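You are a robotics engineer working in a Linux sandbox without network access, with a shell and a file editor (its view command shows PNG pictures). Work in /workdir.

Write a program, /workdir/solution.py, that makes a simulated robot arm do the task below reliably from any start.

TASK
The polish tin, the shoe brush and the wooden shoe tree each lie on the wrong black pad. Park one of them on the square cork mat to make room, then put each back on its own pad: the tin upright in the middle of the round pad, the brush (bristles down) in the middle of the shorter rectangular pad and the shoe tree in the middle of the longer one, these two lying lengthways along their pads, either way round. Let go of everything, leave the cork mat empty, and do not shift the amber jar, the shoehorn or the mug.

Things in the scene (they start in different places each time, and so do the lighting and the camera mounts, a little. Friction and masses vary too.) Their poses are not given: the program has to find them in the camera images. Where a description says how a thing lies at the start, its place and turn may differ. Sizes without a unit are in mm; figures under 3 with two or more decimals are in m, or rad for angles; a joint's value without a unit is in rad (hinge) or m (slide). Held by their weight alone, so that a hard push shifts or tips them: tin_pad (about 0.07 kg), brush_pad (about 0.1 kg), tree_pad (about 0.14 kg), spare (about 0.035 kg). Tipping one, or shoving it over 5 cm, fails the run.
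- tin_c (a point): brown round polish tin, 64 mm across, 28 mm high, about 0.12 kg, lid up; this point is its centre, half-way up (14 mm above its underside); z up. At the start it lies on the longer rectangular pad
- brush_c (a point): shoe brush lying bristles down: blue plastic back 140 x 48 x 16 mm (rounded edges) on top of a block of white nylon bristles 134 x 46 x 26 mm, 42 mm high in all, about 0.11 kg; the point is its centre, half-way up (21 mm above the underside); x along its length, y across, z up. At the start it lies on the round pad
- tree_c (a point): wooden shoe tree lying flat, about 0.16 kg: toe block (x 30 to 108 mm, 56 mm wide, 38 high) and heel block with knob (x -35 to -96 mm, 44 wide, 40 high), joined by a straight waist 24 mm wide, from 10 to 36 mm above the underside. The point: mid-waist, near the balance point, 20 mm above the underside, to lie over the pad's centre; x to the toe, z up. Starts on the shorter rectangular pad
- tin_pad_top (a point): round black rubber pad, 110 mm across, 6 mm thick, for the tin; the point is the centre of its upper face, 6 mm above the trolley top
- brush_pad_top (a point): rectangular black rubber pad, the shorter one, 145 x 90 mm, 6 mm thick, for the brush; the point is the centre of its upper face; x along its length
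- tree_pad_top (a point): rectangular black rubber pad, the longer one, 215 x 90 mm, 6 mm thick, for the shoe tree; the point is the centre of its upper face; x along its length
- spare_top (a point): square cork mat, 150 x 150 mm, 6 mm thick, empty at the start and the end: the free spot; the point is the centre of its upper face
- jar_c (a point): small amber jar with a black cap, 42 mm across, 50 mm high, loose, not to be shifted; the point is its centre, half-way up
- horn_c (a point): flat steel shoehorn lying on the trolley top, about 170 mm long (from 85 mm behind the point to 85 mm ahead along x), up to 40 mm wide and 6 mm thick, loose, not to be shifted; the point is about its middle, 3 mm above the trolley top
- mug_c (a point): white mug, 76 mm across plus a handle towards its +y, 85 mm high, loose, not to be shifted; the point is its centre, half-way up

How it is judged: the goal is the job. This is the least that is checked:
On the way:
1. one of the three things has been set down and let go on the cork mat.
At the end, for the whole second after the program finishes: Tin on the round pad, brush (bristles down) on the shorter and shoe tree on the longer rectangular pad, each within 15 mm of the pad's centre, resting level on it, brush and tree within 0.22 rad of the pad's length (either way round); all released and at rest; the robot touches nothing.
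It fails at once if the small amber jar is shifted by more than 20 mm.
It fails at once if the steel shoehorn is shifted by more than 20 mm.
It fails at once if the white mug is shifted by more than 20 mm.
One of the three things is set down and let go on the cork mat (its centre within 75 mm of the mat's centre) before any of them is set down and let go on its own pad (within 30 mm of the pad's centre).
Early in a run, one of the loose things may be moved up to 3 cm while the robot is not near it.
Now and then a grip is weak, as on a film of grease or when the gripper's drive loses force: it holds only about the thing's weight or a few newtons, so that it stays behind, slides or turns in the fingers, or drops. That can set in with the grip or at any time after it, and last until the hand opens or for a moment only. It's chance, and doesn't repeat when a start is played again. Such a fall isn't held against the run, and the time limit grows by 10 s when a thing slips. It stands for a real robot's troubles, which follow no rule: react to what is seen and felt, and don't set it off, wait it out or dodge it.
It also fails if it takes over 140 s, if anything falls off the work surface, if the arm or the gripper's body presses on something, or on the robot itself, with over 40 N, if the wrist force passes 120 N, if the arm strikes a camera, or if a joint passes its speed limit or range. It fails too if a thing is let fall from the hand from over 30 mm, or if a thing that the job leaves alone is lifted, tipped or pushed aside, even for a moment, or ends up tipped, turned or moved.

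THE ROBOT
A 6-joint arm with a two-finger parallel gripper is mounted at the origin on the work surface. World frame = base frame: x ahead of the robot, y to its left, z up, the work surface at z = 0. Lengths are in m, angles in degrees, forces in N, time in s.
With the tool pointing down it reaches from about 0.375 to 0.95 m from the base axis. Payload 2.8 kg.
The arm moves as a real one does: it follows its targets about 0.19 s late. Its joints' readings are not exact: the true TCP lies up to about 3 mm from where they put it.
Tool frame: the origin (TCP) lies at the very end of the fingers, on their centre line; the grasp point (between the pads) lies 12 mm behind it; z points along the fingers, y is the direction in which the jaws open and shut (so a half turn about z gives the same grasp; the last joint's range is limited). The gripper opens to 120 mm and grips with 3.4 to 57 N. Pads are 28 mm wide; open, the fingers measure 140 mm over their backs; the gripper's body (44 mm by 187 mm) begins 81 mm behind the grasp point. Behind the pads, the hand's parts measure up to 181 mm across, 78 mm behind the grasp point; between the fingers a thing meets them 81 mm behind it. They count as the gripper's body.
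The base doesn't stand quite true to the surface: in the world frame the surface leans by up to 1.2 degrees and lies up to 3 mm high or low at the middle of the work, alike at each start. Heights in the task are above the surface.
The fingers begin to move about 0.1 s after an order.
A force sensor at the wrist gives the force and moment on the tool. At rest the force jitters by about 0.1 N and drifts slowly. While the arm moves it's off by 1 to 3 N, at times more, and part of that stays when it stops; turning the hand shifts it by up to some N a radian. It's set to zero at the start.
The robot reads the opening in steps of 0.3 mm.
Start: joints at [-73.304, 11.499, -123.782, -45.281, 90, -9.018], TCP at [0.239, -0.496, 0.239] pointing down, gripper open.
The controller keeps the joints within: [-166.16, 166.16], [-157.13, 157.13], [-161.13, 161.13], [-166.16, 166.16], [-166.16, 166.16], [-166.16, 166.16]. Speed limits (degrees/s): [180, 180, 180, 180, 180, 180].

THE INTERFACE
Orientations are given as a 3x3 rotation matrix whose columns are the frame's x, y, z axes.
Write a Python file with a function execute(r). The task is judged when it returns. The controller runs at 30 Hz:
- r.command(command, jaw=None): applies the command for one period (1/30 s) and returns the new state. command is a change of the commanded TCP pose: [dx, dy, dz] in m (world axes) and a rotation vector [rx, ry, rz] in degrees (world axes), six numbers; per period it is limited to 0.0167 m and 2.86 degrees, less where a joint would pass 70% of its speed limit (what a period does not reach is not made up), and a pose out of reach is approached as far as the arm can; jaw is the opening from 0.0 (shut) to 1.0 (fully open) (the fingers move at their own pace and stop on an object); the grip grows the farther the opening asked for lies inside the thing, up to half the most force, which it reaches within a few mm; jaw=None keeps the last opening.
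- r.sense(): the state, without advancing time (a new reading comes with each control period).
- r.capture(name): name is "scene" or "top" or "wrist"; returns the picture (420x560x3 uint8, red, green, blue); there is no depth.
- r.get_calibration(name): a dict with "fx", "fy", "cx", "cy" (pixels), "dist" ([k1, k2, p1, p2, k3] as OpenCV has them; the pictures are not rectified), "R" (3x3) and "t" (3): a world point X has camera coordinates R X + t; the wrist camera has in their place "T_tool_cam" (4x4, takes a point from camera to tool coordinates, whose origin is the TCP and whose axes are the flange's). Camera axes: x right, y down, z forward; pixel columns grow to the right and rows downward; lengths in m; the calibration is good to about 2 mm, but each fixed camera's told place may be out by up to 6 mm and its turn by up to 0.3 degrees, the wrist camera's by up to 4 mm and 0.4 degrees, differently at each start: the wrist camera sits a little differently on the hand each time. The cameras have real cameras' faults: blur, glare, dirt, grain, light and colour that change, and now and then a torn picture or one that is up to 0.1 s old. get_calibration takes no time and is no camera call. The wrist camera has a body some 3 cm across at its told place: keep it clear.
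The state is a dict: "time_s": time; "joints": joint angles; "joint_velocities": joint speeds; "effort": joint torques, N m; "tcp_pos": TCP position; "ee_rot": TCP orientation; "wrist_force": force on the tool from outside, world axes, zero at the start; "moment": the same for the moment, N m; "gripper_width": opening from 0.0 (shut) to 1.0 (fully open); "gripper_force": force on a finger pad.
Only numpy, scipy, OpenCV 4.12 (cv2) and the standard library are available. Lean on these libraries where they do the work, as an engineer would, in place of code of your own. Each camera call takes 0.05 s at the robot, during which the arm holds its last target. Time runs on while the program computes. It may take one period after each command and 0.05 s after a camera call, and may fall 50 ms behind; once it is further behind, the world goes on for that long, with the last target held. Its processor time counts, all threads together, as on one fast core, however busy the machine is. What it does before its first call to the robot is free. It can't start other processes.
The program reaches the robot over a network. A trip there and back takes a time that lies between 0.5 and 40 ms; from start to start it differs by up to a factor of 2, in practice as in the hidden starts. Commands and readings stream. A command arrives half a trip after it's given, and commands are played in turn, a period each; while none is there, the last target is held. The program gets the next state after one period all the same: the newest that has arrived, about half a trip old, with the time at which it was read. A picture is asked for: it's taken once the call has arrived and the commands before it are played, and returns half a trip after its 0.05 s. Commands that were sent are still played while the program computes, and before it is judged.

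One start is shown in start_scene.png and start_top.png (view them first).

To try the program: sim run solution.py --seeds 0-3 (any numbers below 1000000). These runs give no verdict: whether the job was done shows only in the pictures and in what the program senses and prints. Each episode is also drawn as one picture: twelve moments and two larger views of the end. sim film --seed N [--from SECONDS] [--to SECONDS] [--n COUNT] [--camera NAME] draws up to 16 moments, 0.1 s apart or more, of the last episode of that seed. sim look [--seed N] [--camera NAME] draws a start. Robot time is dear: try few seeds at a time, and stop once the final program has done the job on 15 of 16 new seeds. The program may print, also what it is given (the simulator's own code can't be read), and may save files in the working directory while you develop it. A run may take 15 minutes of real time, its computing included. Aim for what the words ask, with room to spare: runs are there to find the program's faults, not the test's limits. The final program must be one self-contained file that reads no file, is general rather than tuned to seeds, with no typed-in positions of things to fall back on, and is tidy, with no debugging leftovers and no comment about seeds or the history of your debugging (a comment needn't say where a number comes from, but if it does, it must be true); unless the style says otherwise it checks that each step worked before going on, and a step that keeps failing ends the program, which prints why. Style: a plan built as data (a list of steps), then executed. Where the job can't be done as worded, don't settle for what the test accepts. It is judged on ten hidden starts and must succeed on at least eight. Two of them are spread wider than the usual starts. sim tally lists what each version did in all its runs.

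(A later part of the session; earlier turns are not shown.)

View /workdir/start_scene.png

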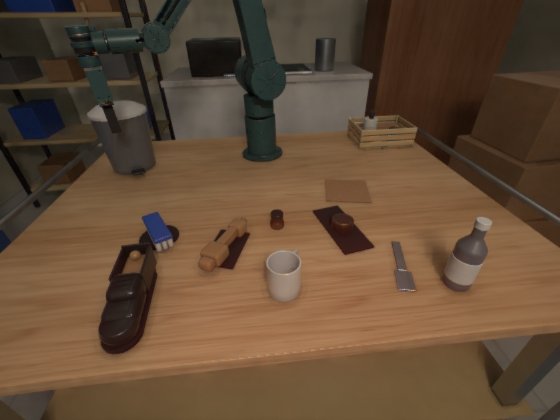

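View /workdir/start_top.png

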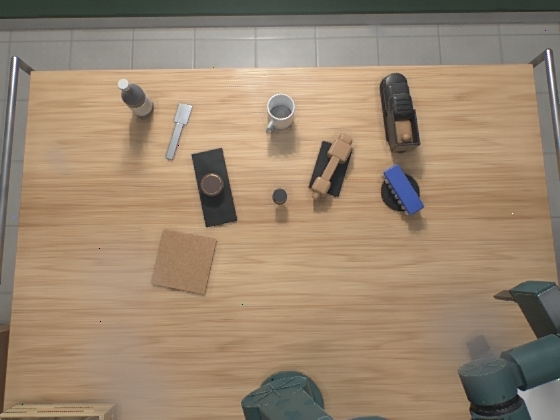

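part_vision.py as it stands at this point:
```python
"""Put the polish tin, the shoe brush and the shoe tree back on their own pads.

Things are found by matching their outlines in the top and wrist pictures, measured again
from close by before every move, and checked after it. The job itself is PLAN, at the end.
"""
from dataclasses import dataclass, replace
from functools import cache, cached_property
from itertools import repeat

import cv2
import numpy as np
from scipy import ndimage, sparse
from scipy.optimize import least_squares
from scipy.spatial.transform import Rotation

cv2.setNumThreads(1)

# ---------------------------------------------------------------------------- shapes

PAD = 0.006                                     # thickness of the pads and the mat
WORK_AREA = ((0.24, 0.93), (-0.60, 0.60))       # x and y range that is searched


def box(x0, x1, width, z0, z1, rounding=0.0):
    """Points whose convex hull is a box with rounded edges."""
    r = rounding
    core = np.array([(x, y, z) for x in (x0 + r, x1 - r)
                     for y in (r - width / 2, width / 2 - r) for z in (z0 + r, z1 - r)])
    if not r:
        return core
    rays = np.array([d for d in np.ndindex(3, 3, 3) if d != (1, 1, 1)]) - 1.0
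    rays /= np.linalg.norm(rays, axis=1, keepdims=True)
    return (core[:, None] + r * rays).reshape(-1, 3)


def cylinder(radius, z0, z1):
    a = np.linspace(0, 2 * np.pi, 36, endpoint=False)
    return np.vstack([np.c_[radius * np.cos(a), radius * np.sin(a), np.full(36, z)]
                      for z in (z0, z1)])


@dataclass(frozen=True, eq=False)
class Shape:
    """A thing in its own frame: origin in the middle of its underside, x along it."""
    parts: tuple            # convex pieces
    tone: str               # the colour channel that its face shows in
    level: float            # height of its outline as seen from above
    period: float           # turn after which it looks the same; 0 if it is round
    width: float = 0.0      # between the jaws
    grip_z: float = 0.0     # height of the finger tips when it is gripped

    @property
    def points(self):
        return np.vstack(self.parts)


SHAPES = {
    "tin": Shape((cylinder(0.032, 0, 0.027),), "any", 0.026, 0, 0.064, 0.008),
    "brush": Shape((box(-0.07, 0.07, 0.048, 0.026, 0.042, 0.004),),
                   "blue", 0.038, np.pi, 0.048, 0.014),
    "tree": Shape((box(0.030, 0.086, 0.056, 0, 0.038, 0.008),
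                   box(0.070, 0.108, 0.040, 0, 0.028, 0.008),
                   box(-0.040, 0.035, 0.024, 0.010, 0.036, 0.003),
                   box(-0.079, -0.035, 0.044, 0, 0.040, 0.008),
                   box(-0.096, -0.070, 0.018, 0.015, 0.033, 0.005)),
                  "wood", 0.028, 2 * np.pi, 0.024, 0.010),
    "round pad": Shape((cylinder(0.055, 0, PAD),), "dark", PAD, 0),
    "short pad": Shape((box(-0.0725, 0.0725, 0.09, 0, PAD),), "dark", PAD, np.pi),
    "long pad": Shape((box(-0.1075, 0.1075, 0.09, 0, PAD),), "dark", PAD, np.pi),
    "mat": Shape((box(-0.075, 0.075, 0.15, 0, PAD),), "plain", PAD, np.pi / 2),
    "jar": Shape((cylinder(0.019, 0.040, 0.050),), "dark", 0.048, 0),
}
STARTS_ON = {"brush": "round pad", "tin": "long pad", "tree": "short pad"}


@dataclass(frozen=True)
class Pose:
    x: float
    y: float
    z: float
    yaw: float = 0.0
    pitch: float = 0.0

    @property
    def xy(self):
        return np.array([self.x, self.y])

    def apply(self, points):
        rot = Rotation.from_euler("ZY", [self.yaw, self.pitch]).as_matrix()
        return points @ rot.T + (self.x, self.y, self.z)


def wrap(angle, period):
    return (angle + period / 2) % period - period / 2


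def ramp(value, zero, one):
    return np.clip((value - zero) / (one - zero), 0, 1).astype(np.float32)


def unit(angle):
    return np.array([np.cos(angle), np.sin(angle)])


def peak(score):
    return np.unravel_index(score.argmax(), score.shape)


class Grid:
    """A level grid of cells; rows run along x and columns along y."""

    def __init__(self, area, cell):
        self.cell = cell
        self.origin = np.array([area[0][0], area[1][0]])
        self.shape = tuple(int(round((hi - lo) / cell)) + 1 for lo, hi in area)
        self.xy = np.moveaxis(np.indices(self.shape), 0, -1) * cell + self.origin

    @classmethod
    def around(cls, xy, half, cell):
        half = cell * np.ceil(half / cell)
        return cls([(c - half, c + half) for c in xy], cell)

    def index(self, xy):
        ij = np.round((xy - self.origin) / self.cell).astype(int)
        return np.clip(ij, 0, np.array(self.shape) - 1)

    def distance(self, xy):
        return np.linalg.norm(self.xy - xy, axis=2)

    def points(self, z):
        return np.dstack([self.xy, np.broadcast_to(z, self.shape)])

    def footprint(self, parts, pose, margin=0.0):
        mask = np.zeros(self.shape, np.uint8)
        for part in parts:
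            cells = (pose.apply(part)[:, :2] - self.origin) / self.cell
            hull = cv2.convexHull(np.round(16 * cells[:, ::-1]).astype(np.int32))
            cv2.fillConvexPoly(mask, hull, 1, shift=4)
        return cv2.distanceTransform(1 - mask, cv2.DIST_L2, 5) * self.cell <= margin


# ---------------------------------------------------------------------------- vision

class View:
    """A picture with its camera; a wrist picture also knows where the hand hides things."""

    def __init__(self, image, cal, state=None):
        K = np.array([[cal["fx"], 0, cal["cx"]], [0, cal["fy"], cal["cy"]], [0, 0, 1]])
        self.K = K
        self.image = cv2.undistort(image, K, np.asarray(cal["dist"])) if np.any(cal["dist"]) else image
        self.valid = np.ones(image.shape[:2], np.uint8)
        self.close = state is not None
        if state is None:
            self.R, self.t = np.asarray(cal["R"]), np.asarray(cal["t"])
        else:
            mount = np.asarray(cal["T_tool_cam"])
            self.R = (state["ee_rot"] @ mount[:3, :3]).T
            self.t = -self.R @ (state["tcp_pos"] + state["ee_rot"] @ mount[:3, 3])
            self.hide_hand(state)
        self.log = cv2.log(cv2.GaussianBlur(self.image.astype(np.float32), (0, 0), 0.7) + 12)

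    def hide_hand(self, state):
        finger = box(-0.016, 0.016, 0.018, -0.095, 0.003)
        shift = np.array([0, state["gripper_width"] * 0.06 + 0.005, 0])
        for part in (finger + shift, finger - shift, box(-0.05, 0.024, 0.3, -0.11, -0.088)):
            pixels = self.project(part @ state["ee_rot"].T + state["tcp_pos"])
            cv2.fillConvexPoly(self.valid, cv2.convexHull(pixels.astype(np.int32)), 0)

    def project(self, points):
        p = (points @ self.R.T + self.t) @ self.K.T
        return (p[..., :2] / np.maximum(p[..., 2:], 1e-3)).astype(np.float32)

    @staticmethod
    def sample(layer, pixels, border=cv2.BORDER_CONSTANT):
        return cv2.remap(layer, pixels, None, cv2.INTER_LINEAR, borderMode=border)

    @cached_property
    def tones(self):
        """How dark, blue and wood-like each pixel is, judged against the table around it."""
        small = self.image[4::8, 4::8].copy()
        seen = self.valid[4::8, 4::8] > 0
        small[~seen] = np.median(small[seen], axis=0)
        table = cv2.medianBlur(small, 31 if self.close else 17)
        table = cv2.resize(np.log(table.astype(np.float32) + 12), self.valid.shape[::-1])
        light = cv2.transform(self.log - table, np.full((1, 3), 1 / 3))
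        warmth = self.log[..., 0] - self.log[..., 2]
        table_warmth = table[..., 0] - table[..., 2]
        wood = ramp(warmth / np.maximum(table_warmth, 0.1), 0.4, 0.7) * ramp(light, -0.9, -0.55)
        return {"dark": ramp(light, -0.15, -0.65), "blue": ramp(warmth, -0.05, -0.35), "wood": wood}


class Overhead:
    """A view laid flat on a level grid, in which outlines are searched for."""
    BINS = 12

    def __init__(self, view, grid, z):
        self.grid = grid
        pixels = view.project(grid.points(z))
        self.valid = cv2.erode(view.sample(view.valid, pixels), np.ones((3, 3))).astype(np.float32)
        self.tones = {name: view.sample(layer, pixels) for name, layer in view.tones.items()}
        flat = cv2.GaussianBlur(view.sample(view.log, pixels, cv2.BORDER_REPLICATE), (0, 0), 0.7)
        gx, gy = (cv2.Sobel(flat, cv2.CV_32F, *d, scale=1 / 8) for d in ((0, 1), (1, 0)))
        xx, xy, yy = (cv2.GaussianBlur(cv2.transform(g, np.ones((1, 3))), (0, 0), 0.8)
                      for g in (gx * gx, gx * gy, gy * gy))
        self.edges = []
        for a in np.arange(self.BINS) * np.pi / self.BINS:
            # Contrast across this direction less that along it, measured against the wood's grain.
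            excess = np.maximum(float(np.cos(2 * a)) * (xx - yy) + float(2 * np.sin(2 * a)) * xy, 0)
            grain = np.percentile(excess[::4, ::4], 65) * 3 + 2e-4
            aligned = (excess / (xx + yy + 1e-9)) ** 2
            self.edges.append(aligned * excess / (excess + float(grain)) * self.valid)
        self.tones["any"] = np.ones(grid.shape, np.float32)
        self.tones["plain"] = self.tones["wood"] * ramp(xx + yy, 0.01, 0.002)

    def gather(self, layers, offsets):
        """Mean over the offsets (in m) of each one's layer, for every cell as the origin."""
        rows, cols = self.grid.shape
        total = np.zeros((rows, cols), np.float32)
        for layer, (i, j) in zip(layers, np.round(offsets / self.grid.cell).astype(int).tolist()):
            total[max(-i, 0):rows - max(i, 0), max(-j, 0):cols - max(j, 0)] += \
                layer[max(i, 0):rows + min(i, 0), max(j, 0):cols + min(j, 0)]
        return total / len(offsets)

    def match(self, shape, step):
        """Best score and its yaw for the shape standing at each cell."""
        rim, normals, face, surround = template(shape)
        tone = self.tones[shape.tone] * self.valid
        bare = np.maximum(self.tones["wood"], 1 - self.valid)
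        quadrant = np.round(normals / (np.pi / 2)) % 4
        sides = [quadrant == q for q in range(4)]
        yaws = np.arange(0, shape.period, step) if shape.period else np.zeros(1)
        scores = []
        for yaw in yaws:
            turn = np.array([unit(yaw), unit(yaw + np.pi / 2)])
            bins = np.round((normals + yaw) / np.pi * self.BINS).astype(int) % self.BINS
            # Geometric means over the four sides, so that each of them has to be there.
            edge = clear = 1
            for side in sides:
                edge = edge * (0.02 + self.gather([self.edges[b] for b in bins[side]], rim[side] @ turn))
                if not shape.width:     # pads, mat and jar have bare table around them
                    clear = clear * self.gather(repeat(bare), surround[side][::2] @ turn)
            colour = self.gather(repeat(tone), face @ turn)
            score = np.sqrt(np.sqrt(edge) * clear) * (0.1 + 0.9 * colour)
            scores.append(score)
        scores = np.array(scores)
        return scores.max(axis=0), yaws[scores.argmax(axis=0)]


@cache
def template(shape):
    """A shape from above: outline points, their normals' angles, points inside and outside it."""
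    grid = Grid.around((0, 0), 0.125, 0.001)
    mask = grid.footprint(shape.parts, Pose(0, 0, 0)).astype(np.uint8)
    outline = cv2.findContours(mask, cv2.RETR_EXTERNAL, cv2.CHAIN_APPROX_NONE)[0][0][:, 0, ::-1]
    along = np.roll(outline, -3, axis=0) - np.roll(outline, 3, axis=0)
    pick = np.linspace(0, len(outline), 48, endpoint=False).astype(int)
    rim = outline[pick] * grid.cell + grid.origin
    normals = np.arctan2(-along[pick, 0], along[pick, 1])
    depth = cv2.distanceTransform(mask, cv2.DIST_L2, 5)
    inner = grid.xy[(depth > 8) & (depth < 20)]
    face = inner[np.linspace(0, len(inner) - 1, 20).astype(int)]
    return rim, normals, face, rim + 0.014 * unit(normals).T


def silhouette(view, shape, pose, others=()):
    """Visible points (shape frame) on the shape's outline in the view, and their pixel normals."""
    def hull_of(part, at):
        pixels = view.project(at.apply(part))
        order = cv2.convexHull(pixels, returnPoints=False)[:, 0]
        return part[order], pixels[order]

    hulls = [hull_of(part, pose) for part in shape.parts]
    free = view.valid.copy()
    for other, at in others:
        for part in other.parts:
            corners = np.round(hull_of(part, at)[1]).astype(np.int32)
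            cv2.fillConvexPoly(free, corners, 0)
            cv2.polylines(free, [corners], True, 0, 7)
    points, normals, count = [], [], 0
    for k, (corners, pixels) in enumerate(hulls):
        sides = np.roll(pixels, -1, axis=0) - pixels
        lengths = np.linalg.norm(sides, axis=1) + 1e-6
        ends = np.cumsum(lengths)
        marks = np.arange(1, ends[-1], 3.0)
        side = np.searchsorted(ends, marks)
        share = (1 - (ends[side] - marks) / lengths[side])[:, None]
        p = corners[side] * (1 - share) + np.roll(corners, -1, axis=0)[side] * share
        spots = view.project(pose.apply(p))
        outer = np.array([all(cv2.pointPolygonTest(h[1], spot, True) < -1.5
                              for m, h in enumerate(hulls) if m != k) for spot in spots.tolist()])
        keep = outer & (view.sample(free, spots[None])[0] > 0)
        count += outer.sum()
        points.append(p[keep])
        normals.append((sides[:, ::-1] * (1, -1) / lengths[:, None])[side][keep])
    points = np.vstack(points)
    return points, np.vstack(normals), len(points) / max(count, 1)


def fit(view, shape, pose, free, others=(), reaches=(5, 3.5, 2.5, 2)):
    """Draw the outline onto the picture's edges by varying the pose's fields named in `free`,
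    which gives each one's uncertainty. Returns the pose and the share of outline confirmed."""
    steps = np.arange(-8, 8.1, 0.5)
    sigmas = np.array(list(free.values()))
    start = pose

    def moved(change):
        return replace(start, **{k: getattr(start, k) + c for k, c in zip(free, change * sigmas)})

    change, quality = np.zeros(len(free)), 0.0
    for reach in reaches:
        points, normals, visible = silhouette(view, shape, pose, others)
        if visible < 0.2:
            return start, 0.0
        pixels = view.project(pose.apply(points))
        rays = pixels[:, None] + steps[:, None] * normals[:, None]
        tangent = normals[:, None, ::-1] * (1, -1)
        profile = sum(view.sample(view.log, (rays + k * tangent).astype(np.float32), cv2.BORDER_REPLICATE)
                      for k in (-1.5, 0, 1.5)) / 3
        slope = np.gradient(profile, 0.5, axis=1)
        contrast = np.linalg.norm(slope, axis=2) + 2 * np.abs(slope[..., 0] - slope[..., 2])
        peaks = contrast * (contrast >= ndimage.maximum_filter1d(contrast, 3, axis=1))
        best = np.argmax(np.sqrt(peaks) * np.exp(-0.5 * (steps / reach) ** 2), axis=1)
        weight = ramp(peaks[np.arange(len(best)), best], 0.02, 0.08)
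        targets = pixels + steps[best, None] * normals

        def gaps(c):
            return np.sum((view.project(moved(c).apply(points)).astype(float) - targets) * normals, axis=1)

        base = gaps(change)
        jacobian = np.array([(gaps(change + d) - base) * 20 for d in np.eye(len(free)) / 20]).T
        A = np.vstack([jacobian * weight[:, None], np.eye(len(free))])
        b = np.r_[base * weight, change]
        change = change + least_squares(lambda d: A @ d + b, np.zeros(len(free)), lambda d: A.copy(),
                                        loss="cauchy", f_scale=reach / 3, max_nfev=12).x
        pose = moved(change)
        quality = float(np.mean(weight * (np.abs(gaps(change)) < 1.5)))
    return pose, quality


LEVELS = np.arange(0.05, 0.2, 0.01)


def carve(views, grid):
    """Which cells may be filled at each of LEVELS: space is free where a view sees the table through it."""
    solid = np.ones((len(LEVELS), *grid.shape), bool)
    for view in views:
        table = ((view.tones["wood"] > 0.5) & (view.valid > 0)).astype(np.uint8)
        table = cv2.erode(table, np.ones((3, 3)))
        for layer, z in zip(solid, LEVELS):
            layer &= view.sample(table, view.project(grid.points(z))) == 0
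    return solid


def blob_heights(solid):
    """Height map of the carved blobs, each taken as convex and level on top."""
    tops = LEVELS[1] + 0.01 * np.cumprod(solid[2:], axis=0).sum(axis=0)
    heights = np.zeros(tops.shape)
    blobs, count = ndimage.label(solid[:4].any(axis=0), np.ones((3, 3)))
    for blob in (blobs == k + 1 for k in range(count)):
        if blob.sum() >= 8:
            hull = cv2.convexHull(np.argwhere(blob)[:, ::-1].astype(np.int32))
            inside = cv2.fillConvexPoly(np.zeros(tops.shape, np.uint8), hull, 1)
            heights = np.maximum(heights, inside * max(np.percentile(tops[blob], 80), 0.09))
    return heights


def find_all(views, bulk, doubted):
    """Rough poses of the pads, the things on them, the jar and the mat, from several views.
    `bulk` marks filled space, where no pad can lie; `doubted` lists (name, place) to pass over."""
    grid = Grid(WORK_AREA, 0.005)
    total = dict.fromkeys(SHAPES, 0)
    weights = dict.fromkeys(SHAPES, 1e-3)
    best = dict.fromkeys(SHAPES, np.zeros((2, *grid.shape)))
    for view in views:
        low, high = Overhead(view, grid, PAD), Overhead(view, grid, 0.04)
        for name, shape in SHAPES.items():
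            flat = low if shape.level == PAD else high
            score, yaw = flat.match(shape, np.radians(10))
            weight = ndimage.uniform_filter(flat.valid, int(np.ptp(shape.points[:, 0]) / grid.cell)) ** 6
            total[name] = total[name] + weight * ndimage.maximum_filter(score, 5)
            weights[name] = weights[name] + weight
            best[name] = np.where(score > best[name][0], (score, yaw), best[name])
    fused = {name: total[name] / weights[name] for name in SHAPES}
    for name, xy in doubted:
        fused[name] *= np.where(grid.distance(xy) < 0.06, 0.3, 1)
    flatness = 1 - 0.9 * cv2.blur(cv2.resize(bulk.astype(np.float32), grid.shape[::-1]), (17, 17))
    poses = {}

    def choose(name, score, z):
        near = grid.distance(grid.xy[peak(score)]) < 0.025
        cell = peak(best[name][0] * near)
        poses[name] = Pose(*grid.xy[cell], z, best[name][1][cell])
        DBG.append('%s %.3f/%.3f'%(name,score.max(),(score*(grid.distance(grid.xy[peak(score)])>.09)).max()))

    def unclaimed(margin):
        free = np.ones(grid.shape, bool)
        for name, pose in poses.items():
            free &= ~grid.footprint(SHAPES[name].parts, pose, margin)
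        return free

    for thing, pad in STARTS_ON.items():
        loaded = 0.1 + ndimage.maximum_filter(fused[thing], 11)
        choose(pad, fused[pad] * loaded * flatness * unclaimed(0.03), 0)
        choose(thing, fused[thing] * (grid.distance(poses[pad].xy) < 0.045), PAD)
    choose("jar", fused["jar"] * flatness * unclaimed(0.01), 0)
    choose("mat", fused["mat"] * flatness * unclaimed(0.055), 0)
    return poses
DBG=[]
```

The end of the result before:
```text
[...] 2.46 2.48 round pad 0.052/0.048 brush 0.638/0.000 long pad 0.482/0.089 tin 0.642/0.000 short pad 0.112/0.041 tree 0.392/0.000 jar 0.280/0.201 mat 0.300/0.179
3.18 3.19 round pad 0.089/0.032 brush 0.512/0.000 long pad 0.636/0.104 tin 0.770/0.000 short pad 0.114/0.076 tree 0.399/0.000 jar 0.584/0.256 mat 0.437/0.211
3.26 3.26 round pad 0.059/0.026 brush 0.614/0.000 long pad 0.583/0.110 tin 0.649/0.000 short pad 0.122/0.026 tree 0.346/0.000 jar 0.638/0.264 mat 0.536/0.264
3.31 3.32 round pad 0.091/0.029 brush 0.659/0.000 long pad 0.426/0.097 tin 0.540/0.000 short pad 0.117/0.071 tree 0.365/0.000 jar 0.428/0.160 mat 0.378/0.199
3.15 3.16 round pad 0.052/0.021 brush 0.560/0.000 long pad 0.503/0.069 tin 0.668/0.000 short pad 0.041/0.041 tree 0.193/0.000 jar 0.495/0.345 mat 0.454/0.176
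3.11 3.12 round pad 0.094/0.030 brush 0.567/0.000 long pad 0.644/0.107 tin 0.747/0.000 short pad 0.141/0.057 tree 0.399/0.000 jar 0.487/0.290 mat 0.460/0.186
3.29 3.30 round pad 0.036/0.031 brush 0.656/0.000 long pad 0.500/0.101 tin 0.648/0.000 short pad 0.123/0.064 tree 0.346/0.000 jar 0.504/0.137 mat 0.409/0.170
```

```bash
cd /workdir; python3 - <<'E'
s=open('part_vision.py').read()
a=s.index("    for thing, pad in STARTS_ON.items():");b=s.index('    choose("jar"')
s=s[:a]+'''    choose("brush", fused["brush"], PAD)
    choose("round pad", fused["round pad"] * (grid.distance(poses["brush"].xy) < 0.045), 0)
    for thing, pad in (("tin", "long pad"), ("tree", "short pad")):
        loaded = 0.1 + ndimage.maximum_filter(fused[thing], 11)
        choose(pad, fused[pad] * loaded * flatness * unclaimed(0.03), 0)
        choose(thing, fused[thing] * (grid.distance(poses[pad].xy) < 0.045), PAD)
'''+s[b:]
s=s.replace('STARTS_ON = {"brush": "round pad", "tin": "long pad", "tree": "short pad"}\n','THINGS = ("tin", "brush", "tree")\nPLACES = ("round pad", "short pad", "long pad", "mat")\n')
s=s.replace("DBG=[]\n",'''

def locate(view, name, guess, radius, others=()):
    """Best pose within `radius` of the guess in a close view, and the share of its outline confirmed."""
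    shape = SHAPES[name]
    size = np.linalg.norm(shape.points[:, :2], axis=1).max()
    grid = Grid.around(guess.xy, radius + size + 0.015, 0.002 if radius < 0.1 else 0.003)
    score, yaw = Overhead(view, grid, guess.z + shape.level).match(shape, np.radians(5))
    score *= grid.distance(guess.xy) < radius
    free = {"x": 0.01, "y": 0.01, "z": 0.008 if name in PLACES else 0.001}
    if shape.period:
        free["yaw"] = 0.1
    top = score.max() + 1e-6
    found = []
    for _ in range(3):
        cell = peak(score)
        if score[cell] < 0.6 * top:
            break
        pose, quality = fit(view, shape, Pose(*grid.xy[cell], guess.z, yaw[cell]), free, others)
        found.append((quality * np.sqrt(score[cell]), pose, quality))
        score[grid.distance(grid.xy[cell]) < 0.007] = 0
    DBG.append('locate %s score %.2f '%(name,top)+' '.join('%.2f'%f[2] for f in found))
    return max(found, key=lambda f: f[0], default=(0, guess, 0))[1:]
DBG=[]
''')
s=s.replace("from scipy.optimize import least_squares\n","from scipy.optimize import least_squares\nfrom scipy.sparse.csgraph import dijkstra\n")
open('part_vision.py','w').write(s)
E
cat > part_task.py <<'E'


# ---------------------------------------------------------------------------- arm

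RATE = 30
JAW_SPAN = 0.12
REACH = (0.385, 0.88)       # distance of the TCP from the base axis


class StepFailed(Exception):
    """This attempt at a step did not work."""


def pointing_down(yaw):
    c, s = unit(yaw)
    return np.array([[c, s, 0], [s, -c, 0], [0, 0, -1.0]])


def within_reach(xy):
    radius = np.linalg.norm(xy)
    return xy * np.clip(radius, *REACH) / radius


class Arm:
    """Moves the downward-pointing tool through targets (x, y, z, yaw)."""

    def __init__(self, r):
        self.r = r
        self.calibration = {name: r.get_calibration(name) for name in ("top", "scene", "wrist")}
        self.state = r.sense()
        self.target = self.reading

    @property
    def reading(self):
        rot = self.state["ee_rot"]
        return np.r_[self.state["tcp_pos"], np.arctan2(rot[1, 0], rot[0, 0])]

    @property
    def opening(self):
        return self.state["gripper_width"] * JAW_SPAN

    @property
    def time(self):
        return self.state["time_s"]

    def step(self, target=None, opening=None):
        change = np.zeros(4) if target is None else target - self.target
        self.target = self.target + change
        jaw = None if opening is None else float(np.clip(opening / JAW_SPAN, 0, 1))
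        self.state = self.r.command(np.r_[change[:3], 0, 0, np.degrees(change[3])], jaw)

    def follow(self, path, speed=0.42, stop=None):
        """Run smoothly along the targets; returns False if `stop()` cut the move short."""
        path = np.vstack([self.target, path])
        along = np.r_[0, np.cumsum(np.linalg.norm(np.diff(path, axis=0) * (1, 1, 1, 0.3), axis=1) + 1e-9)]
        ramp_time = min(np.sqrt(along[-1] / 1.2), speed / 1.2) + 0.1
        ramp_steps = int(np.ceil(ramp_time * RATE))
        pace = np.convolve(np.ones(max(int(np.ceil(along[-1] / speed * RATE)), ramp_steps)), np.ones(ramp_steps))
        for s in np.cumsum(pace) / pace.sum() * along[-1]:
            self.step(np.array([np.interp(s, along, column) for column in path.T]))
            if stop and stop():
                return False
        return True

    def shift(self, dz, speed=0.2, stop=None):
        return self.follow(self.target + (0, 0, dz, 0), speed, stop)

    def settle(self):
        """Wait for the arm to come to rest, and count further moves from where it did."""
        for k in range(RATE):
            self.step()
            if k >= 6 and np.abs(self.state["joint_velocities"]).max() < 0.6:
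                break
        self.target = self.reading

    def wait(self, seconds):
        for _ in range(round(seconds * RATE)):
            self.step()

    def set_jaws(self, opening):
        """Move the fingers, and wait until they have arrived or are stopped."""
        self.step(opening=opening)
        widths = []
        for k in range(3 * RATE):
            self.step()
            widths.append(self.opening)
            if k >= 8 and np.ptp(widths[-4:]) < 0.0005:
                break

    def press_down(self, z, speed, force):
        """Sink towards height z until the wrist feels `force` pushing up; returns whether it did."""
        unloaded = self.state["wrist_force"][2]
        lag = round(0.25 * RATE)
        while lag:
            drop = np.clip(self.target[2] - z, 0, speed / RATE)
            lag -= drop < 1e-6
            self.step(self.target - (0, 0, drop, 0))
            if self.state["wrist_force"][2] - unloaded > force:
                self.step(np.r_[self.target[:2], self.reading[2] + 0.0005, self.target[3]])
                return True
        return False

    def picture(self, camera, count=1):
        """The median of several frames, which drops grain and torn frames."""
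        frames = [self.r.capture(camera) for _ in range(count)]
        if count == 3:
            a, b, c = frames
            return np.maximum(np.minimum(a, b), np.minimum(np.maximum(a, b), c))
        return frames[0]

    def view(self, camera="wrist"):
        state = self.state if camera == "wrist" else None
        return View(self.picture(camera, 3), self.calibration[camera], state)

    def hand_view(self):
        """A wrist view in a frame that moves with the hand: origin at the TCP, x along the tool's."""
        state = dict(self.state, tcp_pos=np.zeros(3), ee_rot=pointing_down(0))
        return View(self.picture("wrist", 3), self.calibration["wrist"], state)


# ---------------------------------------------------------------------------- the table

class Table:
    """What is known about the things on the trolley."""

    def __init__(self):
        self.grid = Grid(WORK_AREA, 0.01)
        self.poses = {}
        self.levels = {}                            # measured surface point under each pad
        self.tall = np.zeros(self.grid.shape)       # heights of the mug and other tall things
        self.doubted = []

    def surface(self, xy):
        """Height of the trolley top: a plane through the measured pads, level where they say nothing."""
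        points = np.array(list(self.levels.values())).reshape(-1, 3)
        A = np.vstack([np.c_[points[:, :2] - (0.55, 0), np.ones(len(points))], np.diag([0.1, 0.1, 0.2])])
        plane = np.linalg.lstsq(A, np.r_[points[:, 2], 0, 0, 0], rcond=None)[0]
        return (xy - np.array([0.55, 0])) @ plane[:2] + plane[2]

    def rest_height(self, name, pose):
        """Height of a thing's underside if it lies at this pose: on a pad, or on the bare top."""
        grid = Grid.around(pose.xy, 0.12, 0.005)
        under = grid.footprint([0.5 * SHAPES[name].points], pose)
        on_pad = any((under & grid.footprint(SHAPES[p].parts, self.poses[p])).any() for p in PLACES)
        return self.surface(pose.xy) + PAD * on_pad

    def covered(self, names, grid=None, margin=0.0):
        grid = grid or self.grid
        return np.any([grid.footprint(SHAPES[n].parts, self.poses[n], margin) for n in names], axis=0)

    def finger_room(self, name, xy, yaw, opening):
        """Gap between the lowered fingers and the nearest thing other than `name`."""
        grid = Grid.around(xy, 0.13, 0.002)
        others = self.covered([n for n in (*THINGS, "jar") if n != name], grid)
        others |= self.tall[tuple(np.moveaxis(self.grid.index(grid.xy), -1, 0))] > 0
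        fingers = grid.footprint([box(-0.014, 0.014, opening + 0.02, 0, 0)], Pose(*xy, 0, yaw))
        return cv2.distanceTransform(np.uint8(~others), cv2.DIST_L2, 5)[fingers].min() * grid.cell

    def swept(self, layer, outline, yaws, margin):
        """For each TCP position, the most of `layer` that lies under the outline turned through `yaws`."""
        window = Grid.around((0, 0), 0.18, self.grid.cell)
        kernel = np.any([window.footprint([outline], Pose(0, 0, 0, yaw), margin)
                         for yaw in np.linspace(*yaws, 7)], axis=0)
        return cv2.dilate(layer.astype(np.float32), kernel.astype(np.uint8))

    def route(self, start, goal, outline, floor, carried=None):
        """Targets from start to goal that keep the outline's underside `floor` above the top and clear
        of tall things. A load is also led around the low things, so as not to fall on them."""
        yaws = (start[3], goal[3])
        cost = 1 + 20 * (self.swept(self.tall, outline, yaws, 0.035) > 0)
        if carried:
            low = self.covered([n for n in THINGS if n != carried]) + 3 * self.covered(["jar"])
            cost = cost + sum(1.5 * self.swept(low, outline, yaws, margin) for margin in (0.0, 0.02))
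        radius = self.grid.distance((0, 0))
        cost = cost + 1000 * ((radius < REACH[0] + 0.005) | (radius > REACH[1]))
        xy = self.cheapest_path(cost, start[:2], goal[:2])
        along = np.r_[0, np.cumsum(np.linalg.norm(np.diff(xy, axis=0), axis=1) + 1e-9)]
        under = self.swept(self.tall, outline, yaws, 0.015)[tuple(self.grid.index(xy).T)]
        needed = np.maximum(under + 0.02, floor)
        height = np.max(needed - 0.7 * np.abs(along[:, None] - along), axis=1)
        z = self.surface(xy) + height - outline[:, 2].min()
        return np.c_[xy, z, np.interp(along, along[[0, -1]], yaws)]

    def cheapest_path(self, cost, start, goal):
        nodes = np.arange(cost.size).reshape(cost.shape)
        rows, cols = cost.shape
        links = []
        for i, j in ((0, 1), (1, 0), (1, 1), (1, -1), (1, 2), (1, -2), (2, 1), (2, -1)):
            a = nodes[:rows - i, max(-j, 0):cols - max(j, 0)].ravel()
            b = a + i * cols + j
            links.append((np.hypot(i, j) * (cost.flat[a] + cost.flat[b]), a, b))
        weights, a, b = (np.concatenate(column) for column in zip(*links))
        first, last = (nodes[tuple(self.grid.index(xy))] for xy in (start, goal))
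        graph = sparse.csr_matrix((weights, (a, b)), shape=(cost.size, cost.size))
        before = dijkstra(graph, directed=False, indices=last, return_predecessors=True)[1]
        chain = [first]
        while chain[-1] != last:
            chain.append(before[chain[-1]])
        xy = np.vstack([start, self.grid.xy.reshape(-1, 2)[chain[1:-1]], goal])
        padded = np.pad(xy, ((8, 8), (0, 0)), mode="reflect", reflect_type="odd")
        return ndimage.gaussian_filter1d(padded, 2, axis=0)[8:-8]


# ---------------------------------------------------------------------------- the job

SURVEY_HEIGHT = 0.28        # of the finger tips above the top, as are the next two
LOOK_HEIGHT = 0.125
CARRY_HEIGHT = 0.068        # of the load's underside: above the jar and the things on the pads
LOOK_BACK = 0.038           # the hand stands this far behind what the camera is to see
CONFIRMED = 0.45            # share of an outline that has to be seen
SLIPPED = 0.006             # movement in the hand that counts as a slip
ATTEMPTS = 5
TIME_LIMIT = 140
OPEN_HAND = box(-0.014, 0.014, 0.14, 0, 0)


class Job:
    def __init__(self, r):
        self.arm = Arm(r)
        self.table = Table()
        self.poses = self.table.poses
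        self.set_down_on = {}

    # -- looking

    def survey(self):
        """Find everything, from the fixed cameras and from three wrist views across the work area."""
        arm, table = self.arm, self.table
        views = [arm.view("top")]
        side_view = arm.view("scene")
        arm.step(opening=0)
        for y in (-0.3, 0, 0.3):
            arm.follow([0.6, y, SURVEY_HEIGHT, 0])
            arm.settle()
            views.append(arm.view())
        arm.step(opening=JAW_SPAN)
        self.survey_views, self.solid = views, carve([*views, side_view], table.grid)
        self.poses.update(find_all(views, self.solid[1:3].any(axis=0), table.doubted))
        table.tall = blob_heights(self.solid & ~table.covered(SHAPES, margin=0.02))

    def hover(self, xy, yaw, height=LOOK_HEIGHT):
        """Bring the open hand to where its camera sees the place xy."""
        arm = self.arm
        goal = np.r_[within_reach(xy - LOOK_BACK * unit(yaw)), 0, yaw]
        path = self.table.route(arm.target, goal, OPEN_HAND, height)
        if arm.target[2] < path[0, 2] - 0.03:
            arm.shift(path[0, 2] - 0.03 - arm.target[2], 0.3)
        arm.step(opening=JAW_SPAN)
        # Height is made up along the way, never going below the route's own.
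        extra = max(arm.target[2] - path[0, 2], 0)
        path[:, 2] += np.linspace(extra, 0, len(path))
        arm.follow(path[1:])
        arm.settle()
        if arm.opening < JAW_SPAN - 0.005:
            arm.set_jaws(JAW_SPAN)

    def tool_yaw(self, name, pose, near):
        """Yaw to grip a thing with at this pose: across it, or for the round tin where there is room."""
        outward = np.arctan2(pose.y, pose.x)
        if SHAPES[name].period:
            return outward + wrap(pose.yaw - outward, np.pi)
        options = outward + wrap(near - outward + np.radians(np.arange(0, 180, 15)), np.pi)
        return max(options, key=lambda yaw: min(self.table.finger_room(name, pose.xy, yaw, 0.09), 0.025)
                   - 0.004 * abs(yaw - near))

    def measure(self, view, name, radius=0.05):
        """Update one pose from a close view; returns whether it was seen."""
        table, guess = self.table, self.poses[name]
        others = []
        if name in PLACES:
            others = [(SHAPES[n], self.poses[n]) for n in THINGS
                      if np.linalg.norm(self.poses[n].xy - guess.xy) < 0.2]
        z = table.rest_height(name, guess) if name in THINGS else table.surface(guess.xy)
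        pose, quality = locate(view, name, replace(guess, z=z), radius, others)
        DBG.append('%.1f %s %s q=%.2f'%(self.arm.time,name,np.round([pose.x,pose.y,pose.z,pose.yaw],4),quality))
        HOOK(view,name,pose,others)
        if quality < CONFIRMED:
            return False
        self.poses[name] = pose
        if name in PLACES:
            table.levels[name] = (pose.x, pose.y, pose.z)
        return True

    def place_under(self, name):
        nearest = min(PLACES, key=lambda p: np.linalg.norm(self.poses[p].xy - self.poses[name].xy))
        return nearest if np.linalg.norm(self.poses[nearest].xy - self.poses[name].xy) < 0.06 else None

    def look_at(self, name, to_grip):
        """Measure a thing or a place from close above, the hand turned as it will be for `to_grip`.
        The camera's small mounting error then cancels between picking and placing."""
        for _ in range(3):
            aim = self.poses[name]
            yaw = self.tool_yaw(to_grip, self.goal_pose(to_grip, name) if name in PLACES else aim, self.arm.target[3])
            self.hover(aim.xy, yaw)
            view = self.arm.view()
            if not (self.measure(view, name) or self.measure(view, name, 0.12)):
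                raise StepFailed(f"cannot see the {name}")
            if np.linalg.norm(self.poses[name].xy - aim.xy) < 0.035:
                break
        if name in THINGS and (place := self.place_under(name)) and self.measure(view, place, 0.04):
            self.measure(view, name, 0.01)
        if np.linalg.norm(self.poses["jar"].xy - self.poses[name].xy) < 0.17:
            self.measure(view, "jar", 0.045)

    def search_for(self, name):
        """Look for a fallen thing from higher up, around where it left the hand."""
        xy = self.poses[name].xy
        self.hover(xy, np.arctan2(xy[1], xy[0]), SURVEY_HEIGHT)
        if not self.measure(self.arm.view(), name, 0.25):
            raise StepFailed(f"cannot find the {name}")

    def goal_pose(self, name, place):
        at = self.poses[place]
        return Pose(at.x, at.y, self.table.surface(at.xy) + PAD, at.yaw)

    def misplaced(self, name, place):
        """What is wrong with how the thing lies on the place, or None."""
        off = np.linalg.norm(self.poses[name].xy - self.poses[place].xy)
        turn = abs(wrap(self.poses[name].yaw - self.poses[place].yaw, np.pi)) if SHAPES[name].period else 0
        DBG.append('%s on %s off %s turn %.3f'%(name,place,np.round(1e3*(self.poses[name].xy - self.poses[place].xy),1),turn))
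        if off > (0.03 if place == "mat" else 0.008) or turn > 0.12:
            return f"the {name} lies {off * 1000:.0f} mm and {turn:.2f} rad off the {place}"
        return None

    # -- handling

    def opening_for(self, name, xy, yaw):
        """As wide an opening around the thing as its neighbours leave room for."""
        width = SHAPES[name].width
        room = self.table.finger_room(name, xy, yaw, width)
        return width + 2 * np.clip(room - 0.008, 0.006, 0.014)

    def lost(self, name):
        return self.arm.opening < SHAPES[name].width - 0.007

    def in_hand(self, name, expected, free):
        view = self.arm.hand_view()
        pose, quality = fit(view, SHAPES[name], expected, free)
        HOOK(view,name,pose,())
        moved = np.linalg.norm(pose.apply(SHAPES[name].points) - expected.apply(SHAPES[name].points), axis=1).max()
        DBG.append('%.1f hand %s %s q=%.2f moved %.1f  w %.1f F %.1f'%(self.arm.time,name,np.round([pose.x,pose.y,pose.z,pose.yaw,pose.pitch],4),quality,moved*1e3,self.arm.opening*1e3,self.arm.state['gripper_force']))
        return pose, quality, moved

    def slipped(self, name, grip):
        """Whether the thing is no longer where it was in the hand when it was gripped."""
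        pose, quality = grip
        _, now, moved = self.in_hand(name, pose, {"x": 0.004, "z": 0.004, "pitch": 0.06 if SHAPES[name].period else 0.1})
        return moved > SLIPPED or now < 0.5 * quality

    def pick(self, name):
        """Grip the thing and lift it; returns its pose in the hand and how well that was seen."""
        arm, shape, at = self.arm, SHAPES[name], self.poses[name]
        yaw = self.tool_yaw(name, at, arm.target[3])
        opening = self.opening_for(name, at.xy, yaw)
        z = self.table.rest_height(name, at) + shape.grip_z
        arm.step(opening=opening)
        arm.follow([*at.xy, z + 0.055, yaw], 0.25)
        arm.settle()
        arm.set_jaws(opening) if abs(arm.opening - opening) > 0.002 else None
        arm.follow([*at.xy, z + 0.05, yaw])
        if arm.press_down(z, 0.06, 6):
            if arm.target[2] > z + 0.008:
                raise StepFailed(f"the fingers were stopped on the way down to the {name}")
            arm.shift(0.004)
        arm.set_jaws(shape.width - 0.016)
        if abs(arm.opening - shape.width) > 0.005:
            width = arm.opening
            arm.set_jaws(opening)
            raise StepFailed(f"the jaws closed to {width * 1000:.0f} mm on the {name}")
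        z = arm.reading[2]
        expected = Pose(0, 0, at.z - z, round((at.yaw - yaw) / np.pi) * np.pi if shape.period else 0)
        grip = self.in_hand(name, expected, {"x": 0.004, "y": 0.004, "z": 0.002, "yaw": 0.01})[:2]
        for rise in (0.018, CARRY_HEIGHT - PAD - 0.018):
            arm.shift(rise, 0.15, lambda: self.lost(name))
            arm.wait(0.2)
            if self.lost(name) or self.slipped(name, grip):
                self.set_down(name, z, opening, careful=True)
                raise StepFailed(f"the {name} slipped as it was lifted")
        return grip

    def set_down(self, name, z, opening, careful):
        """Lower the load until it rests, near TCP height z, and let go. One that has slipped may
        touch early, and is pressed on until it lies flat. Returns whether it was held to the end."""
        arm = self.arm
        if not self.lost(name):
            if not careful:
                arm.press_down(z + 0.012, 0.1, 8)
            touched = arm.press_down(z - 0.008, 0.035 if careful else 0.02, 10 if careful else 3.5)
            DBG.append('touch %s dz %.1f F %s'%(touched,1e3*(arm.reading[2]-z),arm.state['wrist_force']))
        held = not self.lost(name)
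        if held:
            arm.set_jaws(opening)
        return held

    def carry(self, name, place, grip):
        arm, shape, table = self.arm, SHAPES[name], self.table
        goal = self.goal_pose(name, place)
        yaw = self.tool_yaw(name, goal, self.look_yaw)
        load = np.vstack([Pose(0, 0, -shape.grip_z, grip[0].yaw).apply(shape.points),
                          box(-0.014, 0.014, shape.width + 0.02, 0, 0)])
        path = table.route(arm.target, np.r_[goal.xy, 0, yaw], load, CARRY_HEIGHT, name)
        if path[0, 2] > arm.target[2] + 0.008:
            arm.follow(path[0], 0.15)
        arrived = arm.follow(path[1:], 0.3, lambda: self.lost(name))
        self.poses[name] = Pose(*arm.reading[:2], goal.z, arm.reading[3] + grip[0].yaw)
        arm.settle()
        if not arrived or self.lost(name):
            raise StepFailed(f"the {name} fell from the hand")
        self.poses[name] = replace(goal, yaw=yaw + grip[0].yaw)
        slipped = self.slipped(name, grip)
        arm.follow([*goal.xy, arm.target[2], yaw])
        if not self.set_down(name, goal.z + shape.grip_z, self.opening_for(name, goal.xy, yaw), slipped):
            raise StepFailed(f"the {name} fell from the hand as it was lowered")
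        self.set_down_on[name] = place

    # -- steps

    def move(self, name, place):
        """Take a thing from where it lies to the middle of a place, and see that it lies there."""
        self.look_at(place, name)
        self.look_yaw = self.arm.target[3]
        self.look_at(name, name)
        self.carry(name, place, self.pick(name))
        self.look_at(name, name)
        if fault := self.misplaced(name, place):
            raise StepFailed(fault)

    def withdraw(self):
        self.arm.shift(0.05)
        self.arm.settle()


PLAN = [
    (Job.survey,),
    (Job.move, "tin", "mat"),
    (Job.move, "tree", "long pad"),
    (Job.move, "brush", "short pad"),
    (Job.move, "tin", "round pad"),
    (Job.withdraw,),
]


def execute(r):
    job = Job(r)
    for action, *arguments in PLAN:
        label = " ".join([action.__name__, " to ".join(arguments)]).strip()
        for _ in range(ATTEMPTS):
            try:
                action(job, *arguments)
                print(f"{job.arm.time:5.1f} s  {label}: done")
                break
            except StepFailed as failure:
                print(f"{job.arm.time:5.1f} s  {label}: {failure}")
        else:
            print(f"Giving up: '{label}' failed {ATTEMPTS} times.")
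            return
E
cat > part_dev.py <<'E'

# ---- dev harness
import pickle, os, builtins, traceback
SHOTS=[]
def HOOK(view,name,pose,others):
    SHOTS.append((view.image,view.K,view.R,view.t,view.valid,name,(pose.x,pose.y,pose.z,pose.yaw,pose.pitch)))
class Rec:
    def __init__(s,r): s.r=r; s.log=[]
    def __getattr__(s,n): return getattr(s.r,n)
    def command(s,c,jaw=None):
        st=s.r.command(c,jaw); s.log.append(st); return st
_execute=execute
def print(*a): DBG.append('>>> '+' '.join(map(str,a)))
def execute(r):
    np.set_printoptions(precision=4,suppress=True)
    rr=Rec(r)
    try: _execute(rr)
    except BaseException as e: DBG.append(traceback.format_exc()[-900:])
    tag='%d'%int(abs(r.get_calibration('top')['t'][0])*1e6)
    builtins.print('TAG',tag); builtins.print('\n'.join(d for d in DBG if d.startswith(('>>>','Trace')) or ' off ' in d or 'File' in d))
    open('/workdir/logs/%s.txt'%tag,'w').write('\n'.join(DBG)+'\n')
    pickle.dump((rr.log,SHOTS),open('/workdir/logs/%s.pkl'%tag,'wb'))
E
mkdir -p logs; cat part_vision.py part_task.py part_dev.py > dev.py; time sim run dev.py --seeds 0; cat logs/*.txt
```

```text
seed 0: ran (86.31 s, 1.45 s of it while the program computed)
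  peaks (forces smoothed over 0.04 s; joint_speed as a share of its limit): {'wrist_N': 44.65, 'joint_speed': 0.34}
  printed:
    TAG 7902
    >>>   6.8 s  survey: done
    tin on mat off [-2.1 -1.9] turn 0.000
    >>>  24.0 s  move tin to mat: done
    >>>  37.2 s  move tree to long pad: the tree slipped as it was lifted
    >>>  49.1 s  move tree to long pad: the tree slipped as it was lifted
    >>>  61.0 s  move tree to long pad: the tree slipped as it was lifted
    >>>  73.0 s  move tree to long pad: the tree slipped as it was lifted
    >>>  85.0 s  move tree to long pad: the tree slipped as it was lifted
    >>> Giving up: 'move tree to long pad' failed 5 times.
seed 0 drawn, picture: /workdir/pics/film_17_0.png
1 run
brush 0.605/0.080
round pad 0.203/0.000
long pad 0.288/0.089
tin 0.616/0.000
short pad 0.101/0.048
tree 0.375/0.000
jar 0.304/0.154
mat 0.545/0.219
>>>   6.8 s  survey: done
locate mat score 0.38 0.89 0.60 0.68
9.6 mat [ 0.4978 -0.1747  0.0029  0.3436] q=0.89
locate tin score 0.92 0.98 0.90 0.92
11.9 tin [0.4423 0.2306 0.0021 0.    ] q=0.98
locate long pad score 0.32 1.00 1.00 1.00
11.9 long pad [ 0.4353  0.2294 -0.0051  0.2109] q=1.00
locate tin score 0.92 1.00 0.81 0.88
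11.9 tin [0.4421 0.2306 0.0016 0.    ] q=1.00
15.2 hand tin [-0.0028 -0.0013 -0.0088  0.0002  0.    ] q=1.00 moved 3.3  w 62.5 F 28.5
16.1 hand tin [-0.0024 -0.0013 -0.0085  0.0002 -0.0325] q=0.98 moved 1.3  w 62.5 F 28.5
17.0 hand tin [-0.0026 -0.0013 -0.009   0.0002 -0.0034] q=1.00 moved 0.4  w 62.5 F 28.5
19.5 hand tin [-0.0032 -0.0013 -0.0099  0.0002 -0.0043] q=1.00 moved 1.4  w 62.5 F 28.5
touch True dz -0.3 F [-2.4959  0.9504  5.7578]
locate tin score 0.84 1.00 0.92 0.88
24.0 tin [ 0.499  -0.1774  0.0051  0.    ] q=1.00
locate mat score 0.31 0.86 0.67 0.66
24.0 mat [ 0.499  -0.1734  0.0065  0.3414] q=0.86
locate tin score 0.83 0.92 0.88 0.90
24.0 tin [ 0.4969 -0.1753 -0.0113  0.    ] q=0.92
tin on mat off [-2.1 -1.9] turn 0.000
>>>  24.0 s  move tin to mat: done
locate long pad score 0.26 1.00 1.00 1.00
26.3 long pad [ 0.4354  0.229  -0.0045  0.2097] q=1.00
locate tree score 0.54 0.95 0.91 0.86
29.1 tree [ 0.3987 -0.4002  0.0122  0.0427] q=0.95
locate short pad score 0.44 1.00 1.00 1.00
29.1 short pad [ 0.4079 -0.4049  0.0032  0.2554] q=1.00
locate tree score 0.56 0.97 0.97 0.97
29.1 tree [ 0.3988 -0.4003  0.0115  0.044 ] q=0.97
32.5 hand tree [ 0.0002 -0.0009 -0.0063 -0.0022  0.    ] q=0.88 moved 3.0  w 23.9 F 28.4
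33.4 hand tree [-0.0008 -0.0009 -0.0062 -0.0022  0.0236] q=0.91 moved 2.6  w 23.9 F 28.4
34.4 hand tree [-0.0001 -0.0009 -0.0104 -0.0022 -0.0245] q=0.88 moved 6.5  w 23.9 F 28.4
touch True dz -0.1 F [-8.7907  9.4409 20.612 ]
>>>  37.2 s  move tree to long pad: the tree slipped as it was lifted
locate long pad score 0.24 1.00 1.00 1.00
40.5 long pad [ 0.4352  0.229  -0.0051  0.2117] q=1.00
locate tree score 0.56 0.98 0.98 0.63
43.2 tree [ 0.3999 -0.4017  0.0121  0.0485] q=0.98
locate short pad score 0.46 1.00 1.00 0.95
43.2 short pad [ 0.4079 -0.4047  0.0032  0.2549] q=1.00
locate tree score 0.57 0.97 0.99 0.91
43.2 tree [ 0.3999 -0.4017  0.012   0.0485] q=0.97
46.6 hand tree [ 0.0005 -0.0008 -0.0059 -0.0014  0.    ] q=0.84 moved 3.0  w 23.9 F 28.4
47.5 hand tree [-0.0015 -0.0008 -0.0038 -0.0014  0.0623] q=0.96 moved 8.1  w 23.9 F 28.4
touch True dz -0.1 F [-9.1306  9.4986 23.1498]
>>>  49.1 s  move tree to long pad: the tree slipped as it was lifted
locate long pad score 0.23 1.00 1.00 1.00
52.4 long pad [ 0.4355  0.2292 -0.0051  0.211 ] q=1.00
locate tree score 0.57 0.96 0.95 0.99
55.2 tree [ 0.4004 -0.4023  0.0124  0.0521] q=0.96
locate short pad score 0.45 1.00 1.00 0.90
55.2 short pad [ 0.4079 -0.4047  0.0033  0.2556] q=1.00
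locate tree score 0.58 0.96 0.97 0.63
55.2 tree [ 0.4004 -0.4023  0.0124  0.0522] q=0.96
58.5 hand tree [ 0.0003 -0.0009 -0.0064 -0.0011  0.    ] q=0.85 moved 2.2  w 23.9 F 28.4
59.5 hand tree [-0.0015 -0.0009 -0.0039 -0.0011  0.0617] q=0.97 moved 8.3  w 23.9 F 28.4
touch True dz -0.1 F [-9.1989 10.3386 22.7853]
>>>  61.0 s  move tree to long pad: the tree slipped as it was lifted
locate long pad score 0.22 1.00 1.00 1.00
64.3 long pad [ 0.4354  0.2291 -0.0051  0.2119] q=1.00
locate tree score 0.58 0.98 0.99 0.97
67.1 tree [ 0.4008 -0.403   0.0121  0.056 ] q=0.98
locate short pad score 0.44 1.00 1.00 0.92
67.1 short pad [ 0.4077 -0.4048  0.0033  0.2553] q=1.00
locate tree score 0.57 0.97 0.98 0.62
67.1 tree [ 0.4008 -0.403   0.012   0.0561] q=0.97
70.6 hand tree [ 0.     -0.0008 -0.0068 -0.0027  0.    ] q=0.92 moved 2.2  w 23.9 F 28.4
71.5 hand tree [-0.0014 -0.0008 -0.0047 -0.0027  0.0518] q=0.90 moved 7.0  w 23.9 F 28.4
touch True dz -0.1 F [-8.7202  9.484  23.4393]
>>>  73.0 s  move tree to long pad: the tree slipped as it was lifted
locate long pad score 0.29 1.00 1.00 1.00
76.3 long pad [ 0.4354  0.2289 -0.0051  0.2115] q=1.00
locate tree score 0.56 0.98 0.98 0.98
79.2 tree [ 0.4011 -0.4037  0.0122  0.0592] q=0.98
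locate short pad score 0.42 1.00 1.00 0.96
79.2 short pad [ 0.4078 -0.4048  0.0029  0.2556] q=1.00
locate tree score 0.56 0.98 0.98 0.98
79.2 tree [ 0.4011 -0.4037  0.0122  0.0595] q=0.98
82.5 hand tree [-0.0005 -0.0009 -0.0073 -0.0011  0.    ] q=0.94 moved 1.4  w 23.9 F 28.4
83.4 hand tree [-0.0013 -0.0009 -0.0037 -0.0011  0.0584] q=0.93 moved 9.2  w 23.9 F 28.4
touch True dz -0.1 F [-9.2932  9.7253 22.9751]
>>>  85.0 s  move tree to long pad: the tree slipped as it was lifted
>>> Giving up: 'move tree to long pad' failed 5 times.

real	3m44.948s
user	0m0.060s
sys	0m0.041s
```

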